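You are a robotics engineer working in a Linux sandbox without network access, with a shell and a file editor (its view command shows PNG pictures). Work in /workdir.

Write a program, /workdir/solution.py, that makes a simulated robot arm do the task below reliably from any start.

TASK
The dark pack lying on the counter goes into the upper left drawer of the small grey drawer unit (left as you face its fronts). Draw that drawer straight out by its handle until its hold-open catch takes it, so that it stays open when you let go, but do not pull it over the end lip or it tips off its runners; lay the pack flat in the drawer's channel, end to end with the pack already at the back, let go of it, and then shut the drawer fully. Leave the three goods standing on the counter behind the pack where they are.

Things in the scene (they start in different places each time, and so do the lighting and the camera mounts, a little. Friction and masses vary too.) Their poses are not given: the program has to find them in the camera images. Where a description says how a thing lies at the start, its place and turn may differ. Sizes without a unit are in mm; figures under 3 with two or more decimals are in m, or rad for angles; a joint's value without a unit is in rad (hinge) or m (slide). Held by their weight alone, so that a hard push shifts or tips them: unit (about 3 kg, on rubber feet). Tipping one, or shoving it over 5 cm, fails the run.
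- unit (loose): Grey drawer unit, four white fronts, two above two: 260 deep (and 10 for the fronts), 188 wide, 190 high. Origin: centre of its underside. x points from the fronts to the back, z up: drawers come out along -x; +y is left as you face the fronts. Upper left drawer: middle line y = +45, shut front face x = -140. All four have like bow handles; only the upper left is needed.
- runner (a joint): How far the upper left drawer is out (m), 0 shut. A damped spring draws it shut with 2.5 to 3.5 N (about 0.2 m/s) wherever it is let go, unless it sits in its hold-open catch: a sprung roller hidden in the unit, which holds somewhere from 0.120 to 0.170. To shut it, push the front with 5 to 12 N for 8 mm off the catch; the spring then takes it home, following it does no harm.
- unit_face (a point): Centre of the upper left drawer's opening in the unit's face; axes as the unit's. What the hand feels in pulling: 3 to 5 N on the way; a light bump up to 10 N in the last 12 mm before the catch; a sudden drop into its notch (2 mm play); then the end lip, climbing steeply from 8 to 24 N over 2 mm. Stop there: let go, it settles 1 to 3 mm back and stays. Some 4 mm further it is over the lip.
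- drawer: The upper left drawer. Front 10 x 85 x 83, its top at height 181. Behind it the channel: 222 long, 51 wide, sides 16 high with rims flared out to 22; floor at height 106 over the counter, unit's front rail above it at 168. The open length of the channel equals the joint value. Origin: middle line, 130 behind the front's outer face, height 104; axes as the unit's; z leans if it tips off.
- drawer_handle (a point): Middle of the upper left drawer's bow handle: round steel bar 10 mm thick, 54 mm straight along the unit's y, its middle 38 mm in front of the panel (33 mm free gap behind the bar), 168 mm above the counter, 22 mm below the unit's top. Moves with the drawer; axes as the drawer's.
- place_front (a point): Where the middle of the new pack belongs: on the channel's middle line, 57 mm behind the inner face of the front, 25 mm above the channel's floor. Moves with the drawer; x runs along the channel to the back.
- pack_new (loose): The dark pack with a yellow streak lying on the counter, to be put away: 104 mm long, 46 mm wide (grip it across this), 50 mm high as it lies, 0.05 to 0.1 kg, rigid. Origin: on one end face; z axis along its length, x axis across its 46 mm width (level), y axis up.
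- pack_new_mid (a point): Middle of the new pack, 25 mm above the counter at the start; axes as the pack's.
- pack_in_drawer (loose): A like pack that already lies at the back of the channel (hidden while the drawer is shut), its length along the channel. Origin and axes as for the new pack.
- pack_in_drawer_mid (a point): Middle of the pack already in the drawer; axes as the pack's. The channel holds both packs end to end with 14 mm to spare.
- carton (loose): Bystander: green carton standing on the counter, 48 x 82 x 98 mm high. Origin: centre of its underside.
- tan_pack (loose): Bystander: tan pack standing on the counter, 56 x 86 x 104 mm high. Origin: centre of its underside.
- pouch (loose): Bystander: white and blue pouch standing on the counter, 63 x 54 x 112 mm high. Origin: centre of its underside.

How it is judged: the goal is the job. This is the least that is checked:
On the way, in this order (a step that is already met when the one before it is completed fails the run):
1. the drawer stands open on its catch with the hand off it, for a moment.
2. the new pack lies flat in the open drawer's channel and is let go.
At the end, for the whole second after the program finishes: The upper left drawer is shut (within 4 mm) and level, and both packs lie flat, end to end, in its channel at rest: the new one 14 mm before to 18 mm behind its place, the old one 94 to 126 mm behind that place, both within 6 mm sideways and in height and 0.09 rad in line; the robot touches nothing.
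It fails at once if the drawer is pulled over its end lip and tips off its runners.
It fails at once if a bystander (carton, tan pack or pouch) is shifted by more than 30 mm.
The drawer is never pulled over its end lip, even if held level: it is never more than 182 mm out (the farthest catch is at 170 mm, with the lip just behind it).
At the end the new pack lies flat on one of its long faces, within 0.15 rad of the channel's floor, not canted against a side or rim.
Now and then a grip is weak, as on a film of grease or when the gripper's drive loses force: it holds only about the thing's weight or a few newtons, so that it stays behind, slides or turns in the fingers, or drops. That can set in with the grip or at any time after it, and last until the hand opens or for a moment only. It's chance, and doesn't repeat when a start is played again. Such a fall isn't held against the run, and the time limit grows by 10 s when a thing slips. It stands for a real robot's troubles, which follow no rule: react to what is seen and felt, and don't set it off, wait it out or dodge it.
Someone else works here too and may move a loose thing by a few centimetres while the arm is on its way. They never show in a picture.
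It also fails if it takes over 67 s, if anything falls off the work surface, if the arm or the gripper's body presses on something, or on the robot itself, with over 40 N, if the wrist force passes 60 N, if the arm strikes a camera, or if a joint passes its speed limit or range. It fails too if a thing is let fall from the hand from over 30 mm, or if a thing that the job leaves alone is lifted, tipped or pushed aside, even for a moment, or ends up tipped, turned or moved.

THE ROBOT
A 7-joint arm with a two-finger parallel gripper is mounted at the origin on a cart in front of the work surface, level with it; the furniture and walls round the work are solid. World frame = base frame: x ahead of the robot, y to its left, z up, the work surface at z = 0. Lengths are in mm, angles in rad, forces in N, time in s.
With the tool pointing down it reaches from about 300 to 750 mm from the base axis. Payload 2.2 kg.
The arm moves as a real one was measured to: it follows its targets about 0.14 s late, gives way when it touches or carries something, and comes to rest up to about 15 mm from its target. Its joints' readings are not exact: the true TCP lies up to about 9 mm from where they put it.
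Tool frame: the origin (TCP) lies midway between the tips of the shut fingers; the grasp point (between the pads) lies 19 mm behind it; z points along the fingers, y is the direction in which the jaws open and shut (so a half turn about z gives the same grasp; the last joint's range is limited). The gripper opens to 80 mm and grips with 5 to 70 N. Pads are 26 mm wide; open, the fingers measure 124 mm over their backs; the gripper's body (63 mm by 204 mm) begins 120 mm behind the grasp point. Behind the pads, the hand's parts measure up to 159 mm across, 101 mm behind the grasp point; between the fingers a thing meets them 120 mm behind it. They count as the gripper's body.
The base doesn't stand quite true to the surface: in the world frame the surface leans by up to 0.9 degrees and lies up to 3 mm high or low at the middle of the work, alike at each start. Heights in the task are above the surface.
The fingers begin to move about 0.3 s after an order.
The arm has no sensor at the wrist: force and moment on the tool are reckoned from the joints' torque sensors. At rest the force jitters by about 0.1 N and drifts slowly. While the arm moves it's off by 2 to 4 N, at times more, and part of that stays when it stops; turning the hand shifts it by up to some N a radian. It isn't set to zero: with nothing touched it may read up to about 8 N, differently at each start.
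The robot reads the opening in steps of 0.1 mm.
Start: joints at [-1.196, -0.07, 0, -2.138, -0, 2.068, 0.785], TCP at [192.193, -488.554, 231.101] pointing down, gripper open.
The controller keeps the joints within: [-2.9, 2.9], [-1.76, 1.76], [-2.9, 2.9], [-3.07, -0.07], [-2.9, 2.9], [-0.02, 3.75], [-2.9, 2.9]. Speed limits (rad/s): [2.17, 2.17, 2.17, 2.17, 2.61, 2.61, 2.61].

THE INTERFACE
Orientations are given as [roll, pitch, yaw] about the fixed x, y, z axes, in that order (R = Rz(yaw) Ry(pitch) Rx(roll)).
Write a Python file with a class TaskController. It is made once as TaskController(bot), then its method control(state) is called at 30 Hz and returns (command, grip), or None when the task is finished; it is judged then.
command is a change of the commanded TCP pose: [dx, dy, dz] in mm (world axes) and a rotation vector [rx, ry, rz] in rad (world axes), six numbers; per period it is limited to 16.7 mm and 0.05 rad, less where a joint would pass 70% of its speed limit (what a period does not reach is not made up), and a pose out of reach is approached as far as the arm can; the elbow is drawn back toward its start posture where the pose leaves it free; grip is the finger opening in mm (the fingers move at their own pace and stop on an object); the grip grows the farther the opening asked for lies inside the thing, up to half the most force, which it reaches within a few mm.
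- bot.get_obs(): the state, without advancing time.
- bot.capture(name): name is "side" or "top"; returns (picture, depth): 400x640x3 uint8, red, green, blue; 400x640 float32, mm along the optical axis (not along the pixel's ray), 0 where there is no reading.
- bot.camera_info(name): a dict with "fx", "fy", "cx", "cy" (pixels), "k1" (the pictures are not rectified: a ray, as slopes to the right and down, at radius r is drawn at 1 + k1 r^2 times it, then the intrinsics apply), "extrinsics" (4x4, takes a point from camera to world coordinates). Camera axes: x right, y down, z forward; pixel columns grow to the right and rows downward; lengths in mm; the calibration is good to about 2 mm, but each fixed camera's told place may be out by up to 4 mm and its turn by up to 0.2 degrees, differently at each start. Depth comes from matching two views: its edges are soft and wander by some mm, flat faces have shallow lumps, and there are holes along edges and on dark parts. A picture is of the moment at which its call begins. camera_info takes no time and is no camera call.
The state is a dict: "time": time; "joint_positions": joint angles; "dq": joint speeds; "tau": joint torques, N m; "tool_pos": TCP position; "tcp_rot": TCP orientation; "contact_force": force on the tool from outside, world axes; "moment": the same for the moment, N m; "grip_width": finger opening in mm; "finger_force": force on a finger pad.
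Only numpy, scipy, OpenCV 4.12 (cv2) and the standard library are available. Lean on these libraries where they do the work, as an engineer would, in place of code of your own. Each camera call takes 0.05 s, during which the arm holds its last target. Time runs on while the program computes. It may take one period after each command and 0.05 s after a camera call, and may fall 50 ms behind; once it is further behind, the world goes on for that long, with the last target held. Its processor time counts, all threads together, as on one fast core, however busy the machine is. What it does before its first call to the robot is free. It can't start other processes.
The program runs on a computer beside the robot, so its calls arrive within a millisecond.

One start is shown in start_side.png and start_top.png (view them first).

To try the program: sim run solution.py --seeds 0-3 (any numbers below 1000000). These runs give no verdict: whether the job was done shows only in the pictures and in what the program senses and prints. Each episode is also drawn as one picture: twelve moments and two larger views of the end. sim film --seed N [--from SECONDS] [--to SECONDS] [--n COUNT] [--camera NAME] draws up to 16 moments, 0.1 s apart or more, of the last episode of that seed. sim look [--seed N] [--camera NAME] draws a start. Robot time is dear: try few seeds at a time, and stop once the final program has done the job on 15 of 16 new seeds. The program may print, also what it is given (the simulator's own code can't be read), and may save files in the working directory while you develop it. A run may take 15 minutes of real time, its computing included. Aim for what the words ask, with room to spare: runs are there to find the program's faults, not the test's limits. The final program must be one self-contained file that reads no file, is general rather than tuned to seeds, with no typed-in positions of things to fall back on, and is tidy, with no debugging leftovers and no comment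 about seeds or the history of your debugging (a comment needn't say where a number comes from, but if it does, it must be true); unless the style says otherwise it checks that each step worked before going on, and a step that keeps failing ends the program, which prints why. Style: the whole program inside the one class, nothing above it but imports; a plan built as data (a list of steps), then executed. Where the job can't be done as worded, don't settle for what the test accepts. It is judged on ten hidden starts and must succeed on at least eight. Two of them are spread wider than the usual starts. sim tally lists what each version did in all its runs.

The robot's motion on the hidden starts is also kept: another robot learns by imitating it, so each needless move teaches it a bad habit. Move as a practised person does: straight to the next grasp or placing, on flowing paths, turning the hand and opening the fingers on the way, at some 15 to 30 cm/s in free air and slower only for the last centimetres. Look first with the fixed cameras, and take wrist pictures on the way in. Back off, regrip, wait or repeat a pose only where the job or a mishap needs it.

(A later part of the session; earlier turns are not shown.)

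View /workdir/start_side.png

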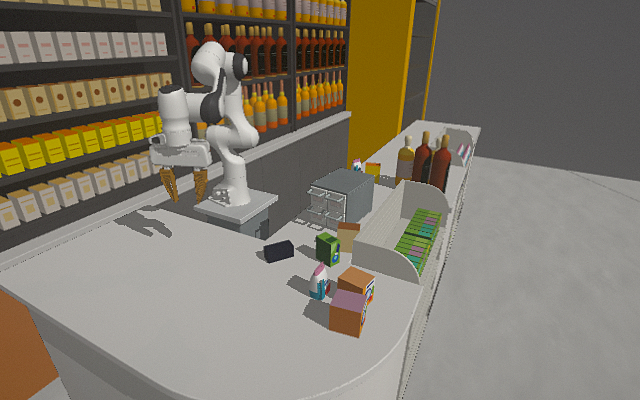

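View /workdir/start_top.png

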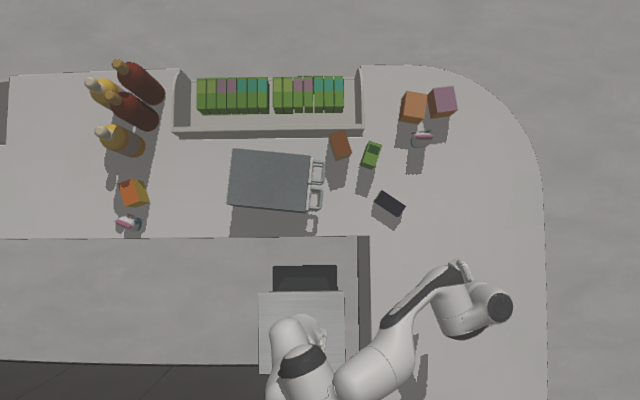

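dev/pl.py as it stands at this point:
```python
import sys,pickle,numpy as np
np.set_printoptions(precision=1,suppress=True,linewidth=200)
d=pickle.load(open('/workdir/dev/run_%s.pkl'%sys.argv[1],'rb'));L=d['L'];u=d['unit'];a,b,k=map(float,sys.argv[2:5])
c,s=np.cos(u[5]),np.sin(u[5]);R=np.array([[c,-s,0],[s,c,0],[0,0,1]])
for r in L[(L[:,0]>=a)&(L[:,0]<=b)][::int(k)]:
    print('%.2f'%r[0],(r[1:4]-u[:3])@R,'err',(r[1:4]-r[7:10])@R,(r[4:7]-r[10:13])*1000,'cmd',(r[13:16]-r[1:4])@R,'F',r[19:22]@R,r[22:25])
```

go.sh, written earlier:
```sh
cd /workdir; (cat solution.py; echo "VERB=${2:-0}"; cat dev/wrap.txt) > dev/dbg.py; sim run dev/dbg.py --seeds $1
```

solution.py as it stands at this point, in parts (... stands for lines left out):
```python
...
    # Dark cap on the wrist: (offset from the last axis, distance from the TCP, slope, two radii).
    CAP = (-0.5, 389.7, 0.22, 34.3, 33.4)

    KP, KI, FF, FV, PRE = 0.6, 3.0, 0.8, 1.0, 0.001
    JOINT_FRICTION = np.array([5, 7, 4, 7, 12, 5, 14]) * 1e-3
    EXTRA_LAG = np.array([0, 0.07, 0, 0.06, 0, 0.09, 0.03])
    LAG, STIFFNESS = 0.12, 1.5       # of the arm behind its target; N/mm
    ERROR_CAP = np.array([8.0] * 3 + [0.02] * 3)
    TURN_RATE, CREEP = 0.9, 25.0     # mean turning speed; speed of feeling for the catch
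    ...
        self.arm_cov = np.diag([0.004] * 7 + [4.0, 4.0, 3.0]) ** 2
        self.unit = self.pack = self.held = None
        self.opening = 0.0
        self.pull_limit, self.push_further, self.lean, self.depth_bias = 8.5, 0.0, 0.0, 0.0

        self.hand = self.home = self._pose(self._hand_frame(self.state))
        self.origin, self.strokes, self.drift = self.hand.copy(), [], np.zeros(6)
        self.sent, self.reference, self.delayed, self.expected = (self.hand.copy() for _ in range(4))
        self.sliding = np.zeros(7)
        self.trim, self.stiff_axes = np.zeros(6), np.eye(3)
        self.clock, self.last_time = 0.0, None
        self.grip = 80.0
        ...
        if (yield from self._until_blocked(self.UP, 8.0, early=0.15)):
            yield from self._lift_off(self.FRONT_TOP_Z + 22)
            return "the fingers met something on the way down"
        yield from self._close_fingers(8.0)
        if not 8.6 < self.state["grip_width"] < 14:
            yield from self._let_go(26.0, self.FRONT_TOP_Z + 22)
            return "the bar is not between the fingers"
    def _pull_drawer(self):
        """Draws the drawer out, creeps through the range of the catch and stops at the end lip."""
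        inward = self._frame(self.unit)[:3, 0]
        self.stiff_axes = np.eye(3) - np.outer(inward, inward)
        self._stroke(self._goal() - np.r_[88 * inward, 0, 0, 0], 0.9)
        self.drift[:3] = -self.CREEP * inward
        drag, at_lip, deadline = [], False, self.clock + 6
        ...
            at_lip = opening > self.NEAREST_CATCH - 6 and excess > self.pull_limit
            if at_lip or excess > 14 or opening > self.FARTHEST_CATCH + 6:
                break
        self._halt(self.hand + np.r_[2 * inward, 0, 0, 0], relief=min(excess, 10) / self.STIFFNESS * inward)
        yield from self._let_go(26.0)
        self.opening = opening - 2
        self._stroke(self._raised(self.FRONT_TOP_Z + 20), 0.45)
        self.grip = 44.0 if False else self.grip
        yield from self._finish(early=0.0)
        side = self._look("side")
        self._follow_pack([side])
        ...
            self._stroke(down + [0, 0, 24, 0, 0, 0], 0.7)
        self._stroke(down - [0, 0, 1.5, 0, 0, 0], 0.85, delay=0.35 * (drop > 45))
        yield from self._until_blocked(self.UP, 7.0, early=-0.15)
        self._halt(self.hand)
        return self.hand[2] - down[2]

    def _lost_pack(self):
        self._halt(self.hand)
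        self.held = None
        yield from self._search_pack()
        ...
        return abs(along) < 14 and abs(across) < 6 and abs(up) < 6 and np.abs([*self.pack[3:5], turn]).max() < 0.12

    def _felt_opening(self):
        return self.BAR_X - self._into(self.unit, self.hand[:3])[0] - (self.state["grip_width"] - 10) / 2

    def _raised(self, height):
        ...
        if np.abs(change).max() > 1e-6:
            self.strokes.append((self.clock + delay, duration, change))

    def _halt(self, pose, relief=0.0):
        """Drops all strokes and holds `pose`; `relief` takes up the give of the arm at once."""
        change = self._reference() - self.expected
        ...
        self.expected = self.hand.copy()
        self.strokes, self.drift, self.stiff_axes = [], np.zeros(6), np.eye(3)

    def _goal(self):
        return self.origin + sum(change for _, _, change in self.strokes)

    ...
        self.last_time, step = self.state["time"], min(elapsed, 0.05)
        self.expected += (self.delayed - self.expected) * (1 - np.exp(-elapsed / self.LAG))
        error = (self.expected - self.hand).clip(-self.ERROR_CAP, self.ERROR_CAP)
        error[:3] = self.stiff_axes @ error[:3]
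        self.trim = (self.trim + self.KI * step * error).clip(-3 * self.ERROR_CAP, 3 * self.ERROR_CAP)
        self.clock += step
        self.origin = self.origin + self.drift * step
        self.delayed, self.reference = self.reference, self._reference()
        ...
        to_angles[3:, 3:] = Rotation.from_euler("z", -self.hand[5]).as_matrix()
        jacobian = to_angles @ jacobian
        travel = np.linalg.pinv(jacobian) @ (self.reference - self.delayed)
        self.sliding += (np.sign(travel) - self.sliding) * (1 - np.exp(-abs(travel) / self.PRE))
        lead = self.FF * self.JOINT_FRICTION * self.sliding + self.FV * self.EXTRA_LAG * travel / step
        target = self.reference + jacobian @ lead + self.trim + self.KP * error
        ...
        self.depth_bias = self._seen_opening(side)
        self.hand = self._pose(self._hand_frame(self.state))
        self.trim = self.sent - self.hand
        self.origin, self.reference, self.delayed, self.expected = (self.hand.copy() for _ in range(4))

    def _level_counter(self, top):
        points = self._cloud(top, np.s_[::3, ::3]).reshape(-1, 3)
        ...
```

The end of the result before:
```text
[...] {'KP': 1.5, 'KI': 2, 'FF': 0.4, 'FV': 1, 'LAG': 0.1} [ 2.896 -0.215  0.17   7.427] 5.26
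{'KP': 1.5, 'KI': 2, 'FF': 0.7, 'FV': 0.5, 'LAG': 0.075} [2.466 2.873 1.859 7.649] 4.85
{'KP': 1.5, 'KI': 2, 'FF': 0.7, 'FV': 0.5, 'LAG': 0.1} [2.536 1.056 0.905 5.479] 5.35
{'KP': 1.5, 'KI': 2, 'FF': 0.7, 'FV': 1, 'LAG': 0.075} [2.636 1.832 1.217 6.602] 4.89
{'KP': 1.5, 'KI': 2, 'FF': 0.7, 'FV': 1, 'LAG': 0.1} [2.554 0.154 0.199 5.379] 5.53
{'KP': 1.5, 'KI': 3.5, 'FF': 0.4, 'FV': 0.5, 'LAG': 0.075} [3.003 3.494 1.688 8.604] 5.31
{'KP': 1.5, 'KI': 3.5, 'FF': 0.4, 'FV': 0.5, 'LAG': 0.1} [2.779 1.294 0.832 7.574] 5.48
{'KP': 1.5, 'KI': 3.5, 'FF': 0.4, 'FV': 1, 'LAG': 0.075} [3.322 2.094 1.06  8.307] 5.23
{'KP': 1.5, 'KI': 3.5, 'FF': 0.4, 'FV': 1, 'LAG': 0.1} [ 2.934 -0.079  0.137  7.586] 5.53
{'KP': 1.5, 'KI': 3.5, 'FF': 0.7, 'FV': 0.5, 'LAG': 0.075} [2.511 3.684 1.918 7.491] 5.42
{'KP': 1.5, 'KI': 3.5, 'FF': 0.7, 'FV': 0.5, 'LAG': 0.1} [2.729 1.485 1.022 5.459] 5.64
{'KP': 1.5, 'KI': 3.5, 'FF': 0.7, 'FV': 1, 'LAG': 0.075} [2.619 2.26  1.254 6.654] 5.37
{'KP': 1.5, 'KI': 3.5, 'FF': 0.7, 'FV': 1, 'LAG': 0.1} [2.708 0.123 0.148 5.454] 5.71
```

```bash
cd /workdir; python3 - <<'E'
s=open('solution.py').read()
def rep(a,b):
    global s
    assert s.count(a)==1,a
    s=s.replace(a,b)
rep("    KP, KI, FF, FV, PRE = 0.6, 3.0, 0.8, 1.0, 0.001\n","    KP, KI = 1.2, 2.5\n")
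rep("np.array([5, 7, 4, 7, 12, 5, 14]) * 1e-3","np.array([3.5, 5, 3, 5, 8.5, 3.5, 10]) * 1e-3")
rep("LAG, STIFFNESS = 0.12, 1.5 ","LAG = 0.1")
rep("/ self.PRE","/ 0.001");rep("self.FF * ","");rep("self.FV * ","")
rep('''        error[:3] = self.stiff_axes @ error[:3]
        self.trim = (self.trim + self.KI * step * error).clip(-3 * self.ERROR_CAP, 3 * self.ERROR_CAP)
''','''        if self.give is None:
            self.trim = (self.trim + self.KI * step * error).clip(-3 * self.ERROR_CAP, 3 * self.ERROR_CAP)
        else:
            error[:3] -= self.give * (self.give @ error[:3])
''')
rep("self.trim, self.stiff_axes = np.zeros(6), np.eye(3)","self.trim, self.give = np.zeros(6), None")
a=s.index("    def _halt(");b=s.index("    def _goal(")
s=s[:a]+'''    def _halt(self, pose):
        """Drops all strokes and holds `pose`."""
        self.origin, self.reference, self.delayed, self.expected = (pose.copy() for _ in range(4))
        self.strokes, self.drift = [], np.zeros(6)

'''+s[b:]
rep("        self.stiff_axes = np.eye(3) - np.outer(inward, inward)\n","        self.give = inward\n")
rep("self._halt(self.hand + np.r_[2 * inward, 0, 0, 0], relief=min(excess, 10) / self.STIFFNESS * inward)\n        yield from self._let_go(26.0)\n","self._halt(self.hand + np.r_[2 * inward, 0, 0, 0])\n        yield from self._let_go(26.0)\n        self.give = None\n")
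rep("        self.grip = 44.0 if False else self.grip\n","")
rep("_close_fingers(8.0)","_close_fingers(6.5)")
rep('if not 8.6 < self.state["grip_width"] < 14:','if self.state["finger_force"] < 1.5 and self.state["grip_width"] < 7:')
rep('["grip_width"] - 10) / 2','["grip_width"] - 7.5) / 2')
rep("        self.origin, self.reference, self.delayed, self.expected = (self.hand.copy() for _ in range(4))\n","        self._halt(self.hand)\n")
rep("self.pull_limit, self.push_further, self.lean, self.depth_bias = 8.5","self.pull_limit, self.push_further, self.lean, self.depth_bias = 9.0")
open('solution.py','w').write(s)
E
rm dev/run_*; bash dev/go.sh 0 1;python3 dev/pl.py 413050 2.4 9 1
```

```text
seed 0: ran (21.73 s, 0.1 s of it while the program computed)
  peaks (forces smoothed over 0.04 s; joint_speed as a share of its limit): {'wrist_N': 14.31, 'joint_speed': 0.23}
  printed:
    0.00 hand top 1.0 [ 5.2   3.25 -1.67]
    0.00 hand side 0.95 [ 0.43  0.77 -2.45]
    0.00 seen 1.5 had 0.0
    0.00 plan 5 413050 [548.1  158.96   1.37] [ 460.78 -358.59   25.      0.      0.      0.25]
    0.00 >> grip the handle
    2.40 hand top 1.0 [ 0.22 -0.5  -0.23]
    2.48 hand side 0.58 [-0.6  -0.07 -0.13]
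    4.03 >> pull to the catch
    9.93 pack True 0.85 [-0.34  0.87  0.    0.    0.    0.  ]
    9.93 seen 87.7 had 174.4
    10.98 seen 77.3 had 174.4
    Trying again to pull to the catch: the catch did not take the drawer.
    10.98 plan 5 413050 [548.1  158.96   1.37] [ 460.44 -357.72   25.      0.      0.      0.25]
    10.98 >> grip the handle
    11.27 hand top 0.94 [ 0.03 -0.06  0.05]
    11.35 hand side 0.58 [ 0.08 -0.   -0.19]
    Trying again to grip the handle: the bar is not between the fingers.
    13.83 plan 5 413050 [545.17 152.28   1.37] [ 460.44 -357.72   25.      0.      0.      0.25]
    13.83 >> grip the handle
    13.83 hand top 1.0 [ 0.03 -0.06  0.03]
    13.92 hand side 0.6 [-0.13 -0.03  0.01]
    Trying again to grip the handle: the bar is not between the fingers.
    16.03 plan 5 413050 [545.17 152.28   1.37] [ 460.44 -357.72   25.      0.      0.      0.25]
    16.03 >> grip the handle
    16.03 hand top 1.0 [ 0.02 -0.03  0.01]
    16.12 hand side 0.58 [-0.09 -0.02  0.09]
    Trying again to grip the handle: the bar is not between the fingers.
    18.23 plan 5 413050 [545.17 152.28   1.37] [ 460.44 -357.72   25.      0.      0.      0.25]
    18.23 >> grip the handle
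    18.23 hand top 1.0 [0.03 0.02 0.  ]
    18.32 hand side 0.56 [-0.    0.    0.11]
    Stopped: could not grip the handle: the bar is not between the fingers.
seed 0 drawn, picture: /workdir/pics/film_27_0.png
1 run
2.40 [-218.2   59.7  205.6] err [2.8 0.4 0.1] [ 9.2 -3.6 -0.2] cmd [ 20.6 -15.8  -1.9] F [-1.1  6.2 -3.3] [26.  0. 26.]
2.48 [-204.6   55.2  203.7] err [ 4.6 -0.1 -1.3] [11.   0.3  2.6] cmd [ 10.  -12.5   1.5] F [-2.1  5.5 -4.4] [26.  0. 26.]
2.57 [-196.6   53.3  202.6] err [ 4.9  0.5 -2. ] [7.1 3.5 7. ] cmd [  6.1 -12.6   3.4] F [-1.1  5.1 -2.2] [26.  0. 26.]
2.60 [-194.6   52.5  202.5] err [ 3.4  0.8 -1.9] [5.1 3.6 6.4] cmd [  8.6 -13.    3.4] F [-2.1  6.1 -3.5] [26.  0. 26.]
2.63 [-192.9   51.6  202.6] err [ 1.1  1.2 -1.5] [3.3 2.6 4.5] cmd [ 12.1 -13.2   2.9] F [-2.9  5.4 -3.1] [26.  0. 26.]
2.67 [-191.1   50.6  203. ] err [-0.8  1.5 -1. ] [2.4 1.  2.7] cmd [ 14.8 -12.9   1.9] F [-2.4  7.  -3. ] [26.  0. 26.]
2.70 [-188.9   49.6  203.5] err [-2.   1.6 -0.3] [ 1.9 -0.8  1.6] cmd [ 15.9 -12.5   0.6] F [-4.   7.3 -3.8] [26.  0. 26.]
2.73 [-186.2   48.7  204. ] err [-2.5  1.7  0.4] [ 1.7 -2.1  1.2] cmd [ 15.3 -12.   -0.8] F [-4.4  6.6 -3.2] [26.  0. 26.]
2.77 [-183.2   47.9  204.5] err [-2.2  1.8  1. ] [ 1.5 -3.1  1.6] cmd [ 13.1 -11.4  -2. ] F [-2.7  6.9 -2.7] [26.  0. 26.]
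2.80 [-180.    47.1  204.8] err [-1.4  1.8  1.4] [ 1.1 -3.7  2.5] cmd [  9.4 -10.7  -2.9] F [-3.9  6.5 -2.4] [26.  0. 26.]
2.83 [-176.8   46.5  204.9] err [-0.1  1.9  1.6] [ 0.5 -3.9  3.7] cmd [  4.7 -10.   -3.3] F [-2.9  6.6 -2. ] [26.  0. 26.]
2.87 [-173.8   46.1  204.7] err [1.3 1.9 1.5] [-0.1 -3.6  4.8] cmd [-0.2 -9.6 -3.2] F [-3.4  7.  -2.1] [26.  0. 26.]
2.90 [-171.3   45.8  204.4] err [2.7 2.  1.2] [-0.8 -2.9  5.9] cmd [-5.1 -7.9 -5.7] F [-1.7  5.8 -2.1] [26.  0. 26.]
2.93 [-169.4   45.6  203.9] err [3.7 2.1 0.8] [-1.2 -1.9  6.7] cmd [-9.2 -6.6 -9.3] F [-0.4  5.4 -2.1] [26.  0. 26.]
2.97 [-168.4   45.5  203.2] err [4.1 2.2 0.2] [-1.3 -0.7  6.9] cmd [-11.4  -7.1 -11.5] F [-0.7  6.  -1.3] [26.  0. 26.]
3.00 [-168.3   45.5  202.3] err [ 3.8  2.4 -0.3] [-1.2  0.5  6.5] cmd [-11.8  -7.9 -13.7] F [-1.   6.7 -2.7] [26.  0. 26.]
3.03 [-168.8   45.3  201.2] err [ 3.   2.2 -0.5] [-0.7  1.7  5.5] cmd [-10.7  -8.1 -16.5] F [-0.9  6.  -2.7] [26.  0. 26.]
3.07 [-169.9   44.5  200. ] err [ 1.7  1.5 -0.4] [0.1 1.8 3.8] cmd [ -8.6  -7.1 -19.9] F [-1.4  4.5 -2.4] [26.  0. 26.]
3.10 [-171.2   43.4  198.5] err [ 0.2  0.4 -0.1] [1.  0.8 1.7] cmd [ -5.8  -5.  -23.4] F [-2.2  6.3 -1.6] [26.  0. 26.]
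3.13 [-172.5   42.1  196.4] err [-1.2 -0.8  0.2] [ 2.  -0.8 -0.2] cmd [ -2.9  -2.3 -26.5] F [-4.6  6.1 -1.6] [26.  0. 26.]
3.17 [-173.6   40.9  193.7] err [-2.3 -2.   0.3] [ 2.8 -2.4 -1.3] cmd [ -0.4   0.3 -28.7] F [-2.8  5.4 -1.5] [26.  0. 26.]
3.20 [-174.2   40.1  190.3] err [-3.1 -2.7  0.2] [ 3.4 -3.3 -1.9] cmd [  1.3   2.2 -29.5] F [-3.5  7.  -1.1] [26.  0. 26.]
3.23 [-174.4   39.9  186.2] err [-3.3 -2.9 -0.3] [ 3.7 -3.2 -2.1] cmd [  1.9   3.1 -28.9] F [-3.5  5.6 -0.6] [26.  0. 26.]
3.27 [-174.1   40.1  181.7] err [-3.  -2.7 -1.1] [ 3.7 -2.1 -2. ] cmd [  1.5   3.  -26.9] F [-3.3  6.9 -0.2] [26.  0. 26.]
3.30 [-173.4   40.8  176.8] err [-2.3 -2.1 -2. ] [ 3.4 -0.5 -1.7] cmd [  0.1   2.1 -23.7] F [-2.9  7.5 -3.4] [26.  0. 26.]
3.33 [-172.4   41.6  171.8] err [-1.3 -1.2 -3. ] [ 2.9  1.4 -1.1] cmd [ -2.    0.8 -19.6] F [-2.2  6.7 -2.1] [26.  0. 26.]
3.37 [-171.4   42.5  167.1] err [-0.3 -0.3 -3.8] [ 2.5  3.3 -0.4] cmd [ -4.3  -0.7 -15. ] F [-4.5  7.  -2.8] [26.   0.   6.5]
3.40 [-170.4   43.3  162.8] err [ 0.6  0.5 -4.4] [2.1 4.9 0.3] cmd [ -6.5  -1.9 -10.3] F [-1.9  8.6 -2.4] [26.   0.   6.5]
3.43 [-169.7   43.9  159.2] err [ 1.3  1.1 -4.7] [1.8 6.3 1. ] cmd [-8.2 -2.9 -5.8] F [-2.5  8.1 -4.2] [26.   0.   6.5]
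3.47 [-169.4   44.4  156.3] err [ 1.6  1.6 -4.7] [1.6 7.4 1.6] cmd [-9.1 -3.5 -1.6] F [-0.4  9.1 -1.5] [26.   0.   6.5]
3.50 [-169.5   44.6  154.2] err [ 1.5  1.8 -4.3] [1.3 8.3 1.8] cmd [-9.1 -3.9  1.1] F [-0.8  8.5 -2.4] [26.   0.   6.5]
3.53 [-170.    44.7  153. ] err [ 1.1  1.9 -3.7] [1.2 9.  1.9] cmd [-8.2 -4.1  1.9] F [-0.6  8.2 -3.3] [26.   0.   6.5]
3.57 [-170.7   44.6  152.5] err [ 0.4  1.7 -2.8] [1.  9.4 1.5] cmd [-6.7 -4.1  1.6] F [-1.9  8.  -2.7] [26.   0.   6.5]
3.60 [-171.4   44.3  152.6] err [-0.4  1.5 -1.8] [0.9 8.9 0.7] cmd [-4.9 -3.5  0.5] F [-2.7  7.8 -3.4] [26.   0.   6.5]
3.63 [-172.1   43.7  152.8] err [-1.   0.9 -1. ] [ 1.   7.6 -0. ] cmd [-3.5 -2.4 -0.7] F [-3.8  6.5 -3.7] [26.   0.   6.5]
3.67 [-172.5   43.3  153. ] err [-1.5  0.5 -0.3] [ 1.   6.3 -0.4] cmd [-2.4 -1.5 -1.7] F [-3.   7.2 -2.7] [26.   0.   6.5]
3.70 [-172.6   42.9  153.1] err [-1.6  0.1  0.2] [ 1.1  5.1 -0.4] cmd [-2.  -0.6 -2.5] F [-2.6  7.2 -3.3] [24.8  0.   6.5]
3.73 [-172.5   42.7  153.2] err [-1.5 -0.1  0.6] [ 1.1  4.4 -0.2] cmd [-2.1 -0.2 -3.1] F [-2.4  6.9 -3.6] [22.6  0.   6.5]
3.77 [-172.2   42.7  153.3] err [-1.1 -0.1  0.8] [1.  4.1 0.1] cmd [-2.8 -0.2 -3.5] F [-2.9  7.1 -3.2] [19.8  0.   6.5]
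3.80 [-171.7   42.8  153.3] err [-0.7  0.   1. ] [0.8 4.  0.3] cmd [-3.8 -0.5 -3.8] F [-3.2  7.1 -2.7] [16.8  0.   6.5]
3.83 [-171.2   43.   153.2] err [-0.1  0.2  1. ] [0.5 4.  0.6] cmd [-4.9 -0.9 -3.8] F [-3.9  6.6 -2.3] [13.5  0.8  6.5]
3.87 [-171.9   43.1  153.1] err [-0.8  0.3  1. ] [-2.6  3.7  1.9] cmd [-3.3 -1.  -3.7] F [-8.3  7.9 -1.1] [10.4  3.4  6.5]
3.90 [-173.5   42.9  153. ] err [-2.5  0.1  0.9] [-6.1  3.4  1.8] cmd [ 0.6 -0.8 -3.7] F [-3.4  6.7 -2.1] [8.5 3.3 6.5]
3.93 [-173.8   42.9  152.9] err [-2.8  0.1  0.8] [-5.6  3.1  0.8] cmd [ 1.5 -0.6 -3.5] F [ 0.6  8.  -2.2] [ 7.6 10.4  6.5]
3.97 [-173.5   42.9  152.8] err [-2.4  0.1  0.8] [-5.1  2.9  1.3] cmd [ 0.9 -0.7 -3.4] F [-5.2  8.3 -0.1] [ 7.2 18.   6.5]
4.00 [-173.5   42.9  152.9] err [-2.4  0.1  0.8] [-4.6  2.9  1.1] cmd [ 1.1 -0.7 -3.6] F [-4.4  8.3  0.1] [ 7.1 20.9  6.5]
4.03 [-173.6   42.9  152.9] err [-2.5  0.1  0.9] [-4.1  2.8  0.7] cmd [-5.1 -1.5 -1.8] F [-2.1  8.2 -1. ] [ 7.1 21.9  6.5]
4.07 [-173.5   42.9  153. ] err [-2.4  0.1  0.9] [-3.7  2.8  0.7] cmd [-7.7 -2.1 -0.4] F [-3.2  8.5 -0.7] [ 7.1 22.4  6.5]
4.10 [-173.6   42.9  153. ] err [-2.2  0.1  1. ] [-3.1  2.7  0.3] cmd [-10.1  -2.2   0.3] F [-1.4  8.4 -1.7] [ 7.1 22.4  6.5]
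4.13 [-173.7   42.7  153.1] err [-1.7 -0.1  1. ] [-2.6  2.4 -0.2] cmd [-12.9  -1.9   0.5] F [ 0.7  7.8 -2.4] [ 7.1 22.4  6.5]
4.17 [-173.7   42.7  153. ] err [-0.5 -0.1  1. ] [-2.   2.2 -0.4] cmd [-16.3  -1.8   0.7] F [ 1.   8.4 -2.1] [ 7.1 22.5  6.5]
4.20 [-173.8   42.7  153. ] err [ 1.1 -0.1  1. ] [-1.4  2.  -0.6] cmd [-20.2  -1.7   0.9] F [ 2.4  8.4 -2.1] [ 7.1 22.5  6.5]
4.23 [-174.    42.7  152.9] err [ 3.1 -0.1  0.9] [-0.8  1.8 -0.3] cmd [-24.4  -1.5   1. ] F [ 3.4  7.7 -2.2] [ 7.1 22.5  6.5]
4.27 [-174.3   42.7  152.8] err [ 5.4 -0.1  0.8] [-0.2  1.6  0.7] cmd [-28.9  -1.4   1.2] F [ 4.   7.4 -2.4] [ 7.1 22.5  6.5]
4.30 [-174.9   42.6  152.8] err [ 7.9 -0.1  0.8] [0.4 1.7 1.9] cmd [-33.4  -1.3   1.4] F [ 4.9  7.5 -3.1] [ 7.1 22.5  6.5]
4.33 [-176.    42.6  152.7] err [10.4 -0.2  0.7] [1.1 1.9 2.9] cmd [-37.7  -0.6   1.5] F [ 5.3  9.8 -2.8] [ 7.1 22.5  6.5]
4.37 [-177.6   42.5  152.6] err [12.8 -0.3  0.6] [1.9 2.3 3.7] cmd [-41.8   0.2   1.7] F [ 4.8 10.7 -2.5] [ 7.1 22.5  6.5]
4.40 [-179.8   42.4  152.5] err [15.  -0.4  0.5] [2.7 2.7 4.3] cmd [-45.3   1.    2. ] F [ 6.  11.  -1.1] [ 7.1 22.5  6.5]
4.43 [-182.5   42.2  152.3] err [17.  -0.5  0.3] [3.6 3.3 4.6] cmd [-48.5   1.7   2.4] F [ 8.7 10.5  1.3] [ 7.1 22.5  6.5]
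4.47 [-185.7   42.1  152.2] err [18.9 -0.6  0.2] [4.5 3.7 5. ] cmd [-51.2   2.3   2.6] F [ 7.6 10.4  3.6] [ 7.1 22.5  6.5]
4.50 [-189.3   42.1  152.2] err [20.6 -0.6  0.2] [5.4 3.9 5.2] cmd [-53.5   2.8   2.6] F [ 6.7 11.2  2.5] [ 7.1 22.5  6.5]
4.53 [-193.3   42.2  152.2] err [22.1 -0.5  0.2] [6.3 4.  5.2] cmd [-55.2   2.8   2.5] F [ 7.1 10.8  1.9] [ 7.1 22.5  6.5]
4.57 [-197.7   42.4  152.2] err [23.3 -0.2  0.2] [7.4 4.3 4.9] cmd [-56.4   2.5   2.5] F [7.  9.5 0.2] [ 7.1 22.5  6.5]
4.60 [-202.5   42.5  152.3] err [24.1 -0.1  0.3] [8.6 4.3 4.4] cmd [-56.9   2.3   2.3] F [6.8 9.5 0.7] [ 7.1 22.5  6.5]
4.63 [-207.5   42.5  152.5] err [24.8 -0.1  0.5] [10.   4.   3.7] cmd [-56.9   2.4   1.8] F [ 6.6 10.3  0. ] [ 7.1 22.5  6.5]
4.67 [-212.7   42.4  152.7] err [25.2 -0.1  0.7] [11.1  3.7  3.3] cmd [-56.4   2.5   1.4] F [ 7.5 10.1 -1. ] [ 7.1 22.5  6.5]
4.70 [-218.1   42.4  152.8] err [25.2 -0.1  0.8] [11.5  3.5  3.1] cmd [-55.3   2.4   1.2] F [6.8 9.2 1.8] [ 7.1 22.5  6.5]
4.73 [-223.6   42.4  152.8] err [25.  -0.1  0.8] [11.3  3.5  2.8] cmd [-53.7   2.2   1.1] F [ 5.8  9.  -0.6] [ 7.1 22.5  6.5]
4.77 [-229.    42.4  152.7] err [24.6 -0.   0.7] [10.8  3.5  2.4] cmd [-51.6   2.    1.3] F [ 5.4  9.2 -0.4] [ 7.1 22.5  6.5]
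4.80 [-234.3   42.4  152.5] err [24.  -0.   0.5] [10.2  3.6  1.9] cmd [-49.1   1.8   1.7] F [ 5.8  9.6 -0.6] [ 7.1 22.5  6.5]
4.83 [-239.3   42.4  152.3] err [23.3 -0.   0.3] [9.8 3.7 1.3] cmd [-46.4   1.6   2.1] F [ 5.2  8.1 -1. ] [ 7.1 22.5  6.5]
4.87 [-244.1   42.5  152.1] err [22.4  0.   0.1] [9.6 3.8 0.7] cmd [-43.3   1.2   2.5] F [ 3.5  9.1 -1.6] [ 7.1 22.5  6.5]
4.90 [-248.5   42.5  152. ] err [21.4  0.1 -0. ] [9.6 3.8 0.1] cmd [-40.    1.    2.8] F [ 4.6  8.8 -1.4] [ 7.1 22.5  6.5]
4.93 [-252.5   42.5  151.9] err [20.4  0.1 -0.1] [ 9.6  3.7 -0.5] cmd [-36.8   0.8   2.9] F [ 5.2  8.6 -2.1] [ 7.1 22.5  6.5]
4.97 [-256.    42.5  152. ] err [19.4  0.1 -0. ] [ 9.5  3.6 -1.1] cmd [-34.1   0.5   2.8] F [ 3.   9.5 -1.4] [ 7.1 22.5  6.5]
5.00 [-259.    42.5  152. ] err [18.3  0.1 -0. ] [ 9.4  3.5 -1.6] cmd [-31.9   0.2   2.7] F [ 3.1  9.3 -1.4] [ 7.1 22.5  6.5]
5.03 [-261.4   42.5  152. ] err [17.6  0.1 -0. ] [ 9.2  3.5 -1.8] cmd [-30.3  -0.1   2.6] F [3.3 7.6 0.5] [ 7.1 22.5  6.5]
5.07 [-263.4   42.5  152. ] err [17.   0.1  0. ] [ 8.9  3.3 -1.8] cmd [-29.2  -0.4   2.6] F [ 3.   7.4 -0.2] [ 7.1 22.5  6.5]
5.10 [-264.9   42.5  152. ] err [16.8  0.1  0. ] [ 8.6  3.2 -1.7] cmd [-28.5  -0.6   2.5] F [3. 9. 0.] [ 7.1 22.5  6.5]
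5.13 [-266.    42.5  152. ] err [16.8  0.1  0. ] [ 8.4  3.1 -1.4] cmd [-28.2  -0.8   2.4] F [ 2.8  8.5 -0.4] [ 7.1 22.5  6.5]
5.17 [-266.9   42.5  152.1] err [17.   0.1  0.1] [ 8.3  3.  -1.2] cmd [-28.2  -0.9   2.4] F [2.  9.3 0.7] [ 7.1 22.5  6.5]
5.20 [-267.6   42.5  152.1] err [17.3  0.1  0.1] [ 8.2  2.9 -1.1] cmd [-28.3  -1.    2.4] F [2.3 9.4 0.5] [ 7.1 22.5  6.5]
5.23 [-268.2   42.4  152.1] err [17.6  0.1  0.1] [ 8.2  2.8 -1. ] cmd [-28.5  -1.    2.3] F [2.9 8.7 0.8] [ 7.1 22.5  6.5]
5.27 [-268.8   42.5  152.1] err [18.   0.1  0.1] [ 8.2  2.8 -0.9] cmd [-28.8  -1.1   2.3] F [2.6 8.5 0.6] [ 7.1 22.5  6.5]
5.30 [-269.3   42.5  152.1] err [18.3  0.1  0.1] [ 8.1  2.7 -0.8] cmd [-29.   -1.2   2.3] F [ 3.9  8.  -0.6] [ 7.1 22.5  6.5]
5.33 [-269.9   42.5  152.1] err [18.6  0.1  0.1] [ 8.2  2.7 -0.7] cmd [-29.3  -1.2   2.2] F [ 4.2  8.8 -1.7] [ 7.1 22.5  6.5]
5.37 [-270.6   42.5  152.1] err [18.8  0.1  0.1] [ 8.2  2.6 -0.7] cmd [-29.5  -1.3   2.2] F [ 4.2  8.8 -0.1] [ 7.1 22.5  6.5]
5.40 [-271.2   42.5  152.1] err [19.   0.1  0.1] [ 8.2  2.5 -0.6] cmd [-29.7  -1.3   2.2] F [ 4.   8.1 -0.8] [ 7.1 22.5  6.5]
5.43 [-271.9   42.5  152.1] err [19.1  0.1  0.1] [ 8.2  2.5 -0.6] cmd [-29.8  -1.4   2.1] F [ 2.5  7.7 -0.6] [ 7.1 22.5  6.5]
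5.47 [-272.7   42.5  152.1] err [19.2  0.1  0.1] [ 8.2  2.4 -0.6] cmd [-29.9  -1.4   2.1] F [ 3.7  8.4 -0.2] [ 7.1 22.5  6.5]
5.50 [-273.4   42.5  152.1] err [19.3  0.1  0.1] [ 8.2  2.3 -0.6] cmd [-29.9  -1.5   2.1] F [ 3.5  7.7 -1.3] [ 7.1 22.5  6.5]
5.53 [-274.2   42.5  152.2] err [19.4  0.1  0.2] [ 8.2  2.2 -0.6] cmd [-30.   -1.6   2. ] F [ 2.9  7.5 -1.3] [ 7.1 22.5  6.5]
5.57 [-275.    42.5  152.2] err [19.4  0.1  0.2] [ 8.2  2.1 -0.6] cmd [-30.   -1.6   2. ] F [ 3.3  7.8 -1.2] [ 7.1 22.5  6.5]
5.60 [-275.8   42.5  152.2] err [19.4  0.1  0.2] [ 8.2  2.  -0.6] cmd [-30.1  -1.7   2. ] F [ 4.1  8.6 -0.8] [ 7.1 22.5  6.5]
5.63 [-276.6   42.5  152.2] err [19.4  0.2  0.2] [ 8.2  1.9 -0.6] cmd [-30.1  -1.7   1.9] F [ 4.   8.6 -1.4] [ 7.1 22.5  6.5]
5.67 [-277.5   42.5  152.2] err [19.5  0.2  0.2] [ 8.2  1.7 -0.6] cmd [-30.1  -1.7   1.9] F [ 3.5  6.9 -0.9] [ 7.1 22.5  6.5]
5.70 [-278.3   42.5  152.2] err [19.5  0.2  0.2] [ 8.2  1.6 -0.6] cmd [-30.1  -1.8   1.9] F [ 2.7  7.3 -2.1] [ 7.1 22.5  6.5]
5.73 [-279.1   42.5  152.2] err [19.5  0.2  0.2] [ 8.2  1.5 -0.6] cmd [-30.1  -1.8   1.8] F [ 2.9  6.6 -0.2] [ 7.1 22.5  6.5]
5.77 [-279.9   42.5  152.2] err [19.5  0.2  0.2] [ 8.2  1.4 -0.6] cmd [-30.1  -1.8   1.8] F [ 4.1  7.9 -0.9] [ 7.1 22.5  6.5]
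5.80 [-280.8   42.5  152.3] err [19.5  0.2  0.3] [ 8.1  1.2 -0.6] cmd [-30.2  -1.8   1.7] F [ 4.4  8.1 -1.7] [ 7.1 22.5  6.5]
5.83 [-281.6   42.5  152.3] err [19.5  0.2  0.3] [ 8.1  1.1 -0.6] cmd [-30.1  -1.8   1.7] F [ 5.   7.8 -1.9] [ 7.1 22.5  6.5]
5.87 [-282.4   42.5  152.3] err [19.5  0.2  0.3] [ 8.1  1.  -0.6] cmd [-30.1  -1.9   1.7] F [ 4.9  6.7 -1. ] [ 7.1 22.5  6.5]
5.90 [-283.3   42.5  152.3] err [19.5  0.2  0.3] [ 8.1  0.8 -0.6] cmd [-30.1  -1.9   1.6] F [ 3.1  7.1 -1.2] [ 7.1 22.5  6.5]
5.93 [-284.1   42.5  152.3] err [19.5  0.2  0.3] [ 8.1  0.7 -0.6] cmd [-30.1  -1.9   1.6] F [ 3.2  6.7 -1.8] [ 7.1 22.5  6.5]
5.97 [-285.    42.5  152.3] err [19.5  0.2  0.3] [ 8.1  0.5 -0.6] cmd [-30.1  -1.9   1.6] F [ 2.8  6.7 -1.1] [ 7.1 22.5  6.5]
6.00 [-285.8   42.5  152.3] err [19.5  0.3  0.3] [ 8.1  0.4 -0.6] cmd [-30.1  -1.9   1.5] F [ 4.5  6.8 -1.7] [ 7.1 22.5  6.5]
6.03 [-286.6   42.6  152.3] err [19.5  0.3  0.3] [ 8.   0.2 -0.6] cmd [-30.1  -1.9   1.5] F [ 4.8  7.2 -1.9] [ 7.1 22.5  6.5]
6.07 [-287.5   42.6  152.4] err [19.4  0.3  0.4] [ 8.   0.1 -0.6] cmd [-30.1  -1.9   1.4] F [ 4.9  6.9 -2. ] [ 7.1 22.5  6.5]
6.10 [-288.3   42.6  152.4] err [19.4  0.3  0.4] [ 8.  -0.1 -0.6] cmd [-30.1  -1.9   1.4] F [ 5.4  7.5 -3. ] [ 7.1 22.5  6.5]
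6.13 [-289.2   42.6  152.4] err [19.4  0.3  0.4] [ 8.  -0.3 -0.6] cmd [-30.1  -1.9   1.4] F [ 3.8  7.3 -3. ] [ 7.1 22.5  6.5]
6.17 [-290.    42.6  152.4] err [19.4  0.3  0.4] [ 8.  -0.4 -0.6] cmd [-30.1  -1.9   1.3] F [ 4.7  6.2 -2. ] [ 7.1 22.5  6.5]
6.20 [-290.8   42.6  152.4] err [19.4  0.3  0.4] [ 7.9 -0.6 -0.6] cmd [-30.1  -1.9   1.3] F [ 3.9  5.4 -1.9] [ 7.1 22.5  6.5]
6.23 [-291.7   42.6  152.4] err [19.4  0.3  0.4] [ 7.9 -0.8 -0.6] cmd [-30.1  -1.9   1.2] F [ 2.7  5.8 -2.4] [ 7.1 22.5  6.5]
6.27 [-292.5   42.6  152.4] err [19.5  0.4  0.4] [ 7.9 -1.  -0.6] cmd [-30.1  -1.9   1.2] F [ 3.5  6.3 -3.1] [ 7.1 22.5  6.5]
6.30 [-293.3   42.6  152.5] err [19.5  0.4  0.5] [ 7.9 -1.2 -0.6] cmd [-30.1  -1.9   1.1] F [ 4.5  6.5 -2.1] [ 7.1 22.5  6.5]
6.33 [-294.1   42.6  152.5] err [19.5  0.4  0.5] [ 7.9 -1.3 -0.6] cmd [-30.2  -1.9   1.1] F [ 4.8  6.  -2. ] [ 7.1 22.5  6.5]
6.37 [-295.    42.7  152.5] err [19.5  0.4  0.5] [ 7.8 -1.5 -0.7] cmd [-30.2  -1.9   1.1] F [ 4.4  5.4 -1.6] [ 7.1 22.5  6.5]
6.40 [-295.8   42.7  152.5] err [19.5  0.4  0.5] [ 7.8 -1.7 -0.6] cmd [-30.2  -1.9   1. ] F [ 3.7  5.5 -1.3] [ 7.1 22.5  6.5]
6.43 [-296.6   42.7  152.5] err [19.5  0.4  0.5] [ 7.8 -1.9 -0.6] cmd [-30.2  -1.9   1. ] F [ 3.7  6.  -1.2] [ 7.1 22.5  6.5]
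6.47 [-297.4   42.7  152.5] err [19.5  0.4  0.5] [ 7.8 -2.1 -0.6] cmd [-30.2  -1.9   1. ] F [ 3.9  6.7 -1.1] [ 7.1 22.5  6.5]
6.50 [-298.2   42.7  152.6] err [19.5  0.4  0.6] [ 7.8 -2.3 -0.6] cmd [-30.2  -1.9   0.9] F [ 3.2  6.7 -0.9] [ 7.1 22.5  6.5]
6.53 [-299.    42.7  152.6] err [19.5  0.5  0.6] [ 7.8 -2.6 -0.7] cmd [-30.2  -1.9   0.8] F [ 3.1  6.  -1.8] [ 7.1 22.5  6.5]
6.57 [-299.9   42.7  152.6] err [19.6  0.5  0.6] [ 7.7 -2.8 -0.6] cmd [-30.3  -1.9   0.8] F [ 3.6  6.6 -2. ] [ 7.1 22.5  6.5]
6.60 [-300.7   42.7  152.6] err [19.6  0.5  0.6] [ 7.7 -3.  -0.7] cmd [-30.3  -1.9   0.8] F [ 3.4  5.9 -1.3] [ 7.1 22.5  6.5]
6.63 [-301.5   42.8  152.6] err [19.6  0.5  0.6] [ 7.7 -3.2 -0.7] cmd [-30.3  -1.9   0.7] F [ 4.   6.3 -1.5] [ 7.1 22.5  6.5]
6.67 [-302.3   42.8  152.7] err [19.6  0.5  0.7] [ 7.7 -3.4 -0.6] cmd [-30.3  -1.9   0.6] F [ 5.   6.2 -1.7] [ 7.1 22.5  6.5]
6.70 [-303.1   42.8  152.7] err [19.6  0.5  0.7] [ 7.6 -3.6 -0.7] cmd [-30.3  -1.8   0.5] F [ 5.3  5.5 -2.4] [ 7.1 22.5  6.5]
6.73 [-303.9   42.8  152.8] err [19.7  0.5  0.8] [ 7.6 -3.7 -0.6] cmd [-30.4  -1.8   0.3] F [ 4.5  5.5 -2.8] [ 7.1 22.5  6.5]
6.77 [-304.7   42.8  152.9] err [19.7  0.5  0.9] [ 7.6 -3.9 -0.6] cmd [-30.4  -1.8   0.2] F [ 3.9  6.7 -3. ] [ 7.1 22.5  6.5]
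6.80 [-305.5   42.8  152.9] err [19.7  0.5  0.9] [ 7.6 -4.1 -0.6] cmd [-30.4  -1.8   0. ] F [ 4.1  7.6 -2.7] [ 7.1 22.5  6.5]
6.83 [-306.3   42.8  153. ] err [19.7  0.5  1. ] [ 7.6 -4.3 -0.6] cmd [-30.4  -1.7  -0.1] F [ 3.9  6.5 -3.5] [ 7.1 22.5  6.5]
6.87 [-307.1   42.8  153.1] err [19.8  0.6  1.1] [ 7.6 -4.4 -0.6] cmd [-30.5  -1.7  -0.3] F [ 5.2  7.2 -3.1] [ 7.1 22.5  6.5]
6.90 [-308.    42.8  153.1] err [19.8  0.6  1.1] [ 7.5 -4.6 -0.6] cmd [-30.5  -1.8  -0.4] F [ 4.3  6.  -0.9] [ 7.1 22.5  6.5]
6.93 [-308.8   42.8  153.1] err [19.8  0.6  1.1] [ 7.4 -4.7 -0.7] cmd [-30.5  -1.8  -0.5] F [ 4.3  5.7 -2.2] [ 7.1 22.5  6.5]
6.97 [-309.7   42.8  153.2] err [19.7  0.6  1.2] [ 7.2 -5.  -0.7] cmd [-30.4  -1.8  -0.5] F [ 3.2  6.1 -2.6] [ 7.1 22.5  6.5]
7.00 [-310.6   42.8  153.1] err [19.6  0.6  1.1] [ 7.1 -5.2 -0.7] cmd [-30.3  -1.8  -0.5] F [ 3.3  6.3 -3.6] [ 7.1 22.5  6.5]
7.03 [-311.5   42.8  153.1] err [19.6  0.6  1.1] [ 7.1 -5.3 -0.7] cmd [-30.3  -1.8  -0.5] F [ 2.5  5.2 -4.2] [ 7.1 22.5  6.5]
7.07 [-312.4   42.8  153.1] err [19.5  0.6  1.1] [ 7.2 -5.4 -0.7] cmd [-30.2  -1.8  -0.5] F [ 3.3  6.3 -3.3] [ 7.1 22.5  6.5]
7.10 [-313.3   42.8  153.1] err [19.5  0.6  1.1] [ 7.3 -5.4 -0.7] cmd [-30.2  -1.7  -0.5] F [ 4.   6.6 -2.3] [ 7.1 22.5  6.5]
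7.13 [-314.1   42.8  153.1] err [19.5  0.6  1.1] [ 7.3 -5.4 -0.7] cmd [-30.2  -1.6  -0.5] F [ 4.4  6.3 -1.6] [ 7.1 22.5  6.5]
7.17 [-314.9   42.8  153.1] err [19.5  0.6  1.1] [ 7.4 -5.4 -0.6] cmd [-30.2  -1.6  -0.4] F [ 4.3  5.7 -1.2] [ 7.1 22.5  6.5]
7.20 [-315.7   42.7  153.1] err [19.6  0.6  1.1] [ 7.5 -5.4 -0.6] cmd [-30.3  -1.6  -0.4] F [ 5.4  5.4 -2.3] [ 7.1 22.5  6.5]
7.23 [-316.5   42.7  153.1] err [19.6  0.6  1.1] [ 7.5 -5.5 -0.6] cmd [-30.3  -1.5  -0.4] F [ 5.   4.8 -3. ] [ 7.1 22.5  6.5]
7.27 [-317.3   42.7  153.1] err [19.7  0.6  1.1] [ 7.5 -5.5 -0.6] cmd [-30.4  -1.5  -0.4] F [ 4.9  4.7 -2.6] [ 7.1 22.5  6.5]
7.30 [-318.    42.7  153. ] err [19.7  0.6  1. ] [ 7.4 -5.5 -0.6] cmd [-30.4  -1.5  -0.3] F [ 2.5  4.3 -3.2] [ 7.1 22.5  6.5]
7.33 [-318.8   42.7  153. ] err [19.8  0.6  1. ] [ 7.4 -5.5 -0.6] cmd [-30.5  -1.5  -0.3] F [ 2.5  5.2 -3.3] [ 7.1 22.5  6.5]
7.37 [-319.6   42.7  153. ] err [19.8  0.6  1. ] [ 7.4 -5.6 -0.6] cmd [-30.5  -1.4  -0.4] F [ 3.1  5.2 -2.5] [ 7.1 22.5  6.5]
7.40 [-320.4   42.7  153. ] err [19.9  0.6  1. ] [ 7.4 -5.6 -0.6] cmd [-30.6  -1.4  -0.4] F [ 2.7  4.7 -2.6] [ 7.1 22.5  6.5]
7.43 [-321.2   42.7  153. ] err [19.9  0.6  1. ] [ 7.4 -5.6 -0.6] cmd [-30.6  -1.4  -0.3] F [ 2.1  4.3 -3.3] [ 7.1 22.5  6.5]
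7.47 [-322.    42.7  153. ] err [20.   0.6  1. ] [ 7.4 -5.6 -0.6] cmd [-30.7  -1.4  -0.3] F [ 2.7  3.6 -3.7] [ 7.1 22.5  6.5]
7.50 [-322.8   42.7  153. ] err [20.   0.6  1. ] [ 7.4 -5.6 -0.6] cmd [-30.7  -1.4  -0.2] F [ 4.   3.9 -2.3] [ 7.1 22.5  6.5]
7.53 [-323.6   42.7  153. ] err [20.   0.6  1. ] [ 7.5 -5.6 -0.6] cmd [-30.7  -1.3  -0.2] F [ 4.4  3.6 -2.3] [ 7.1 22.5  6.5]
7.57 [-324.4   42.7  152.9] err [20.   0.6  0.9] [ 7.5 -5.5 -0.6] cmd [-30.7  -1.3  -0.1] F [ 4.5  4.4 -2.3] [ 7.1 22.5  6.5]
7.60 [-325.2   42.7  152.9] err [20.   0.6  0.9] [ 7.5 -5.5 -0.6] cmd [-30.7  -1.3  -0. ] F [ 4.9  3.8 -3.2] [ 7.1 22.5  6.5]
7.63 [-325.9   42.8  152.8] err [20.1  0.7  0.8] [ 7.7 -5.3 -0.6] cmd [-30.9  -1.4   0.2] F [ 5.6  4.6 -3.7] [ 7.1 22.5  6.5]
7.67 [-326.6   42.9  152.6] err [20.4  0.8  0.6] [ 7.8 -5.  -0.6] cmd [-31.1  -1.6   0.6] F [ 5.9  3.9 -3.8] [ 7.1 22.5  6.5]
7.70 [-327.1   43.   152.4] err [20.7  0.9  0.4] [ 7.9 -4.6 -0.4] cmd [-31.4  -1.7   1.1] F [ 5.9  3.9 -4.2] [ 7.1 22.5  6.5]
7.73 [-327.5   43.   152.2] err [21.1  0.9  0.2] [ 8.  -4.2 -0.3] cmd [-31.8  -1.7   1.5] F [ 6.4  4.1 -4.8] [ 7.1 22.5  6.5]
7.77 [-327.9   43.   152. ] err [21.5  0.9 -0. ] [ 8.1 -3.8 -0.1] cmd [-32.3  -1.5   1.9] F [ 6.6  3.6 -4.6] [ 7.1 22.5  6.5]
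7.80 [-328.2   43.   151.8] err [22.   0.9 -0.2] [ 8.2 -3.4 -0. ] cmd [-32.8  -1.4   2.3] F [ 6.7  4.2 -4.5] [ 7.1 22.5  6.5]
7.83 [-328.6   43.1  151.6] err [22.5  0.9 -0.4] [ 8.3 -3.1  0.1] cmd [-33.3  -1.4   2.7] F [ 6.3  4.1 -3.9] [ 7.1 22.5  6.5]
7.87 [-328.9   43.1  151.5] err [23.   1.  -0.5] [ 8.4 -2.9  0.2] cmd [-33.7  -1.3   3. ] F [ 6.4  3.5 -3.6] [ 7.1 22.5  6.5]
7.90 [-329.4   43.1  151.4] err [23.4  1.  -0.6] [ 8.4 -2.7  0.2] cmd [-34.1  -1.2   3.2] F [ 6.6  3.6 -3.8] [ 7.1 22.5  6.5]
7.93 [-329.8   43.1  151.4] err [23.7  1.  -0.6] [ 8.5 -2.7  0.3] cmd [-34.5  -1.2   3.2] F [ 6.6  3.4 -4.9] [ 7.1 22.5  6.5]
7.97 [-330.4   43.1  151.4] err [24.1  1.  -0.6] [ 8.5 -2.7  0.3] cmd [-34.8  -1.1   3.2] F [ 5.5  4.3 -4.2] [ 7.1 22.5  6.5]
8.00 [-331.    43.1  151.4] err [24.3  1.  -0.6] [ 8.6 -2.8  0.3] cmd [-35.   -1.1   3.2] F [ 5.6  4.6 -3.6] [ 7.1 22.5  6.5]
8.03 [-331.7   43.1  151.5] err [24.4  1.  -0.5] [ 8.6 -3.1  0.2] cmd [-35.2  -1.    2.9] F [ 5.3  4.1 -3.2] [ 7.1 22.5  6.5]
8.07 [-332.7   43.   151.7] err [24.2  0.9 -0.3] [ 8.4 -3.6  0.1] cmd [-34.9  -0.8   2.4] F [ 4.   5.  -2.2] [ 7.1 22.5  6.5]
8.10 [-334.5   42.8  152.1] err [23.2  0.7  0.1] [ 7.  -4.3  0.2] cmd [-34.   -0.7   1.5] F [ 4.6  4.4 -2.1] [ 7.1 22.5  6.5]
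8.13 [-336.3   42.6  152.6] err [22.3  0.5  0.6] [ 6.6 -5.3 -0.4] cmd [-33.1  -0.4   0.6] F [ 3.6  5.6 -2.7] [ 7.1 22.5  6.5]
8.17 [-337.8   42.6  152.8] err [21.7  0.5  0.8] [ 6.7 -5.8 -0.6] cmd [-32.4  -0.6   0.2] F [ 8.   5.8 -4.6] [ 7.1 22.6  6.5]
8.20 [-338.4   42.9  152.4] err [21.8  0.9  0.4] [ 6.9 -4.9  0.2] cmd [-32.6  -1.2   0.9] F [ 8.   5.1 -6.4] [ 7.1 22.6  6.5]
8.23 [-338.5   43.2  151.6] err [22.6  1.1 -0.4] [ 7.1 -3.4  1.1] cmd [-33.4  -1.6   2.6] F [ 4.   5.2 -3.2] [ 7.1 22.5  6.5]
8.27 [-338.7   43.1  151.1] err [23.3  1.1 -0.9] [ 7.2 -2.7  1.4] cmd [-34.   -1.3   3.7] F [ 3.9  5.6 -3.2] [ 7.1 22.5  6.5]
8.30 [-339.1   43.   150.8] err [23.7  0.9 -1.2] [ 7.4 -2.1  1.3] cmd [-34.4  -1.    4.4] F [ 5.7  5.6 -3.6] [ 7.1 22.5  6.5]
8.33 [-339.4   43.   150.5] err [24.2  1.  -1.5] [ 7.5 -1.4  1.3] cmd [-34.9  -0.9   5.2] F [ 5.4  5.2 -3. ] [ 7.1 22.5  6.5]
8.37 [-339.6   43.1  150.1] err [24.8  1.  -1.9] [ 7.6 -0.7  1.5] cmd [-35.6  -0.9   5.9] F [ 5.3  4.6 -4.1] [ 7.1 22.5  6.5]
8.40 [-339.8   43.2  149.9] err [25.4  1.1 -2.1] [ 7.7 -0.3  1.7] cmd [-36.2  -0.8   6.4] F [ 6.6  5.4 -4.5] [ 7.1 22.5  6.5]
8.43 [-340.    43.2  149.8] err [26.1  1.1 -2.2] [ 7.7 -0.   2. ] cmd [-36.9  -0.7   6.7] F [ 6.8  5.  -4.7] [ 7.1 22.5  6.5]
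8.47 [-340.1   43.2  149.7] err [26.8  1.2 -2.3] [7.7 0.2 2.3] cmd [-37.6  -0.7   6.9] F [ 7.3  4.4 -5. ] [ 7.1 22.5  6.5]
8.50 [-340.2   43.3  149.7] err [27.6  1.2 -2.3] [7.7 0.2 2.5] cmd [-38.3  -0.5   7. ] F [ 8.1  4.1 -5.2] [ 7.1 22.5  6.5]
8.53 [-340.3   43.3  149.7] err [28.3  1.2 -2.3] [7.7 0.2 2.7] cmd [-39.1  -0.4   7. ] F [ 8.6  4.  -5.6] [ 7.1 22.6  6.5]
8.57 [-340.3   43.3  149.7] err [29.1  1.2 -2.3] [7.8 0.2 2.9] cmd [-39.9  -0.2   7. ] F [ 9.   4.1 -5.5] [ 7.1 22.6  6.5]
8.60 [-340.4   43.3  149.6] err [29.9  1.3 -2.4] [7.8 0.3 3.1] cmd [-40.6  -0.1   7.1] F [ 8.9  3.8 -6.2] [ 7.1 22.6  6.5]
8.63 [-340.5   43.4  149.6] err [30.6  1.3 -2.4] [7.8 0.4 3.4] cmd [-41.3  -0.1   7.2] F [ 9.1  4.  -6.4] [ 7.1 22.6  6.5]
8.67 [-340.6   43.4  149.5] err [31.3  1.4 -2.5] [7.8 0.6 3.6] cmd [-42.   -0.    7.4] F [ 9.6  4.3 -6.4] [ 7.1 22.6  6.5]
8.70 [-340.8   43.5  149.3] err [32.   1.5 -2.7] [7.9 0.9 3.8] cmd [-42.7  -0.    7.7] F [ 9.8  4.3 -6.2] [ 7.1 22.6  6.5]
8.73 [-341.1   43.6  149.2] err [32.5  1.6 -2.8] [7.9 1.2 3.9] cmd [-43.3  -0.1   8. ] F [10.4  3.5 -6.8] [ 7.1 22.6  6.5]
8.77 [-341.4   43.7  149. ] err [33.   1.7 -3. ] [8.  1.5 3.9] cmd [-43.8  -0.3   8.4] F [10.5  3.5 -7.4] [ 7.1 22.6  6.5]
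8.80 [-341.8   43.9  148.8] err [33.5  1.8 -3.2] [8.1 1.9 4. ] cmd [-44.2  -0.5   8.8] F [10.5  3.9 -7.1] [ 7.1 22.6  6.5]
8.83 [-342.3   44.   148.7] err [33.8  2.  -3.3] [8.2 2.2 3.9] cmd [-44.6  -0.7   9.1] F [11.2  4.6 -7.1] [ 7.1 22.6  6.5]
8.87 [-342.8   44.2  148.5] err [34.1  2.2 -3.5] [8.3 2.5 3.9] cmd [-44.8  -1.    9.5] F [11.2  4.5 -7. ] [ 7.1 22.6  6.5]
8.90 [-343.5   44.4  148.4] err [34.3  2.3 -3.6] [8.4 2.8 3.8] cmd [-45.   -1.4   9.8] F [10.8  4.6 -7.7] [ 7.1 22.6  6.5]
8.93 [-344.2   44.5  148.3] err [34.4  2.5 -3.7] [8.4 3.  3.8] cmd [-45.2  -1.7  10. ] F [10.6  4.9 -7.3] [ 7.1 22.6  6.5]
8.97 [-344.9   44.7  148.2] err [34.5  2.7 -3.8] [8.5 3.2 3.7] cmd [-45.3  -2.1  10.2] F [ 9.4  5.1 -7.2] [ 7.1 22.6  6.5]
9.00 [-345.7   44.9  148.1] err [34.6  2.9 -3.9] [8.6 3.3 3.7] cmd [-45.3  -2.4  10.3] F [ 9.6  5.3 -6.7] [ 7.1 22.6  6.5]
```

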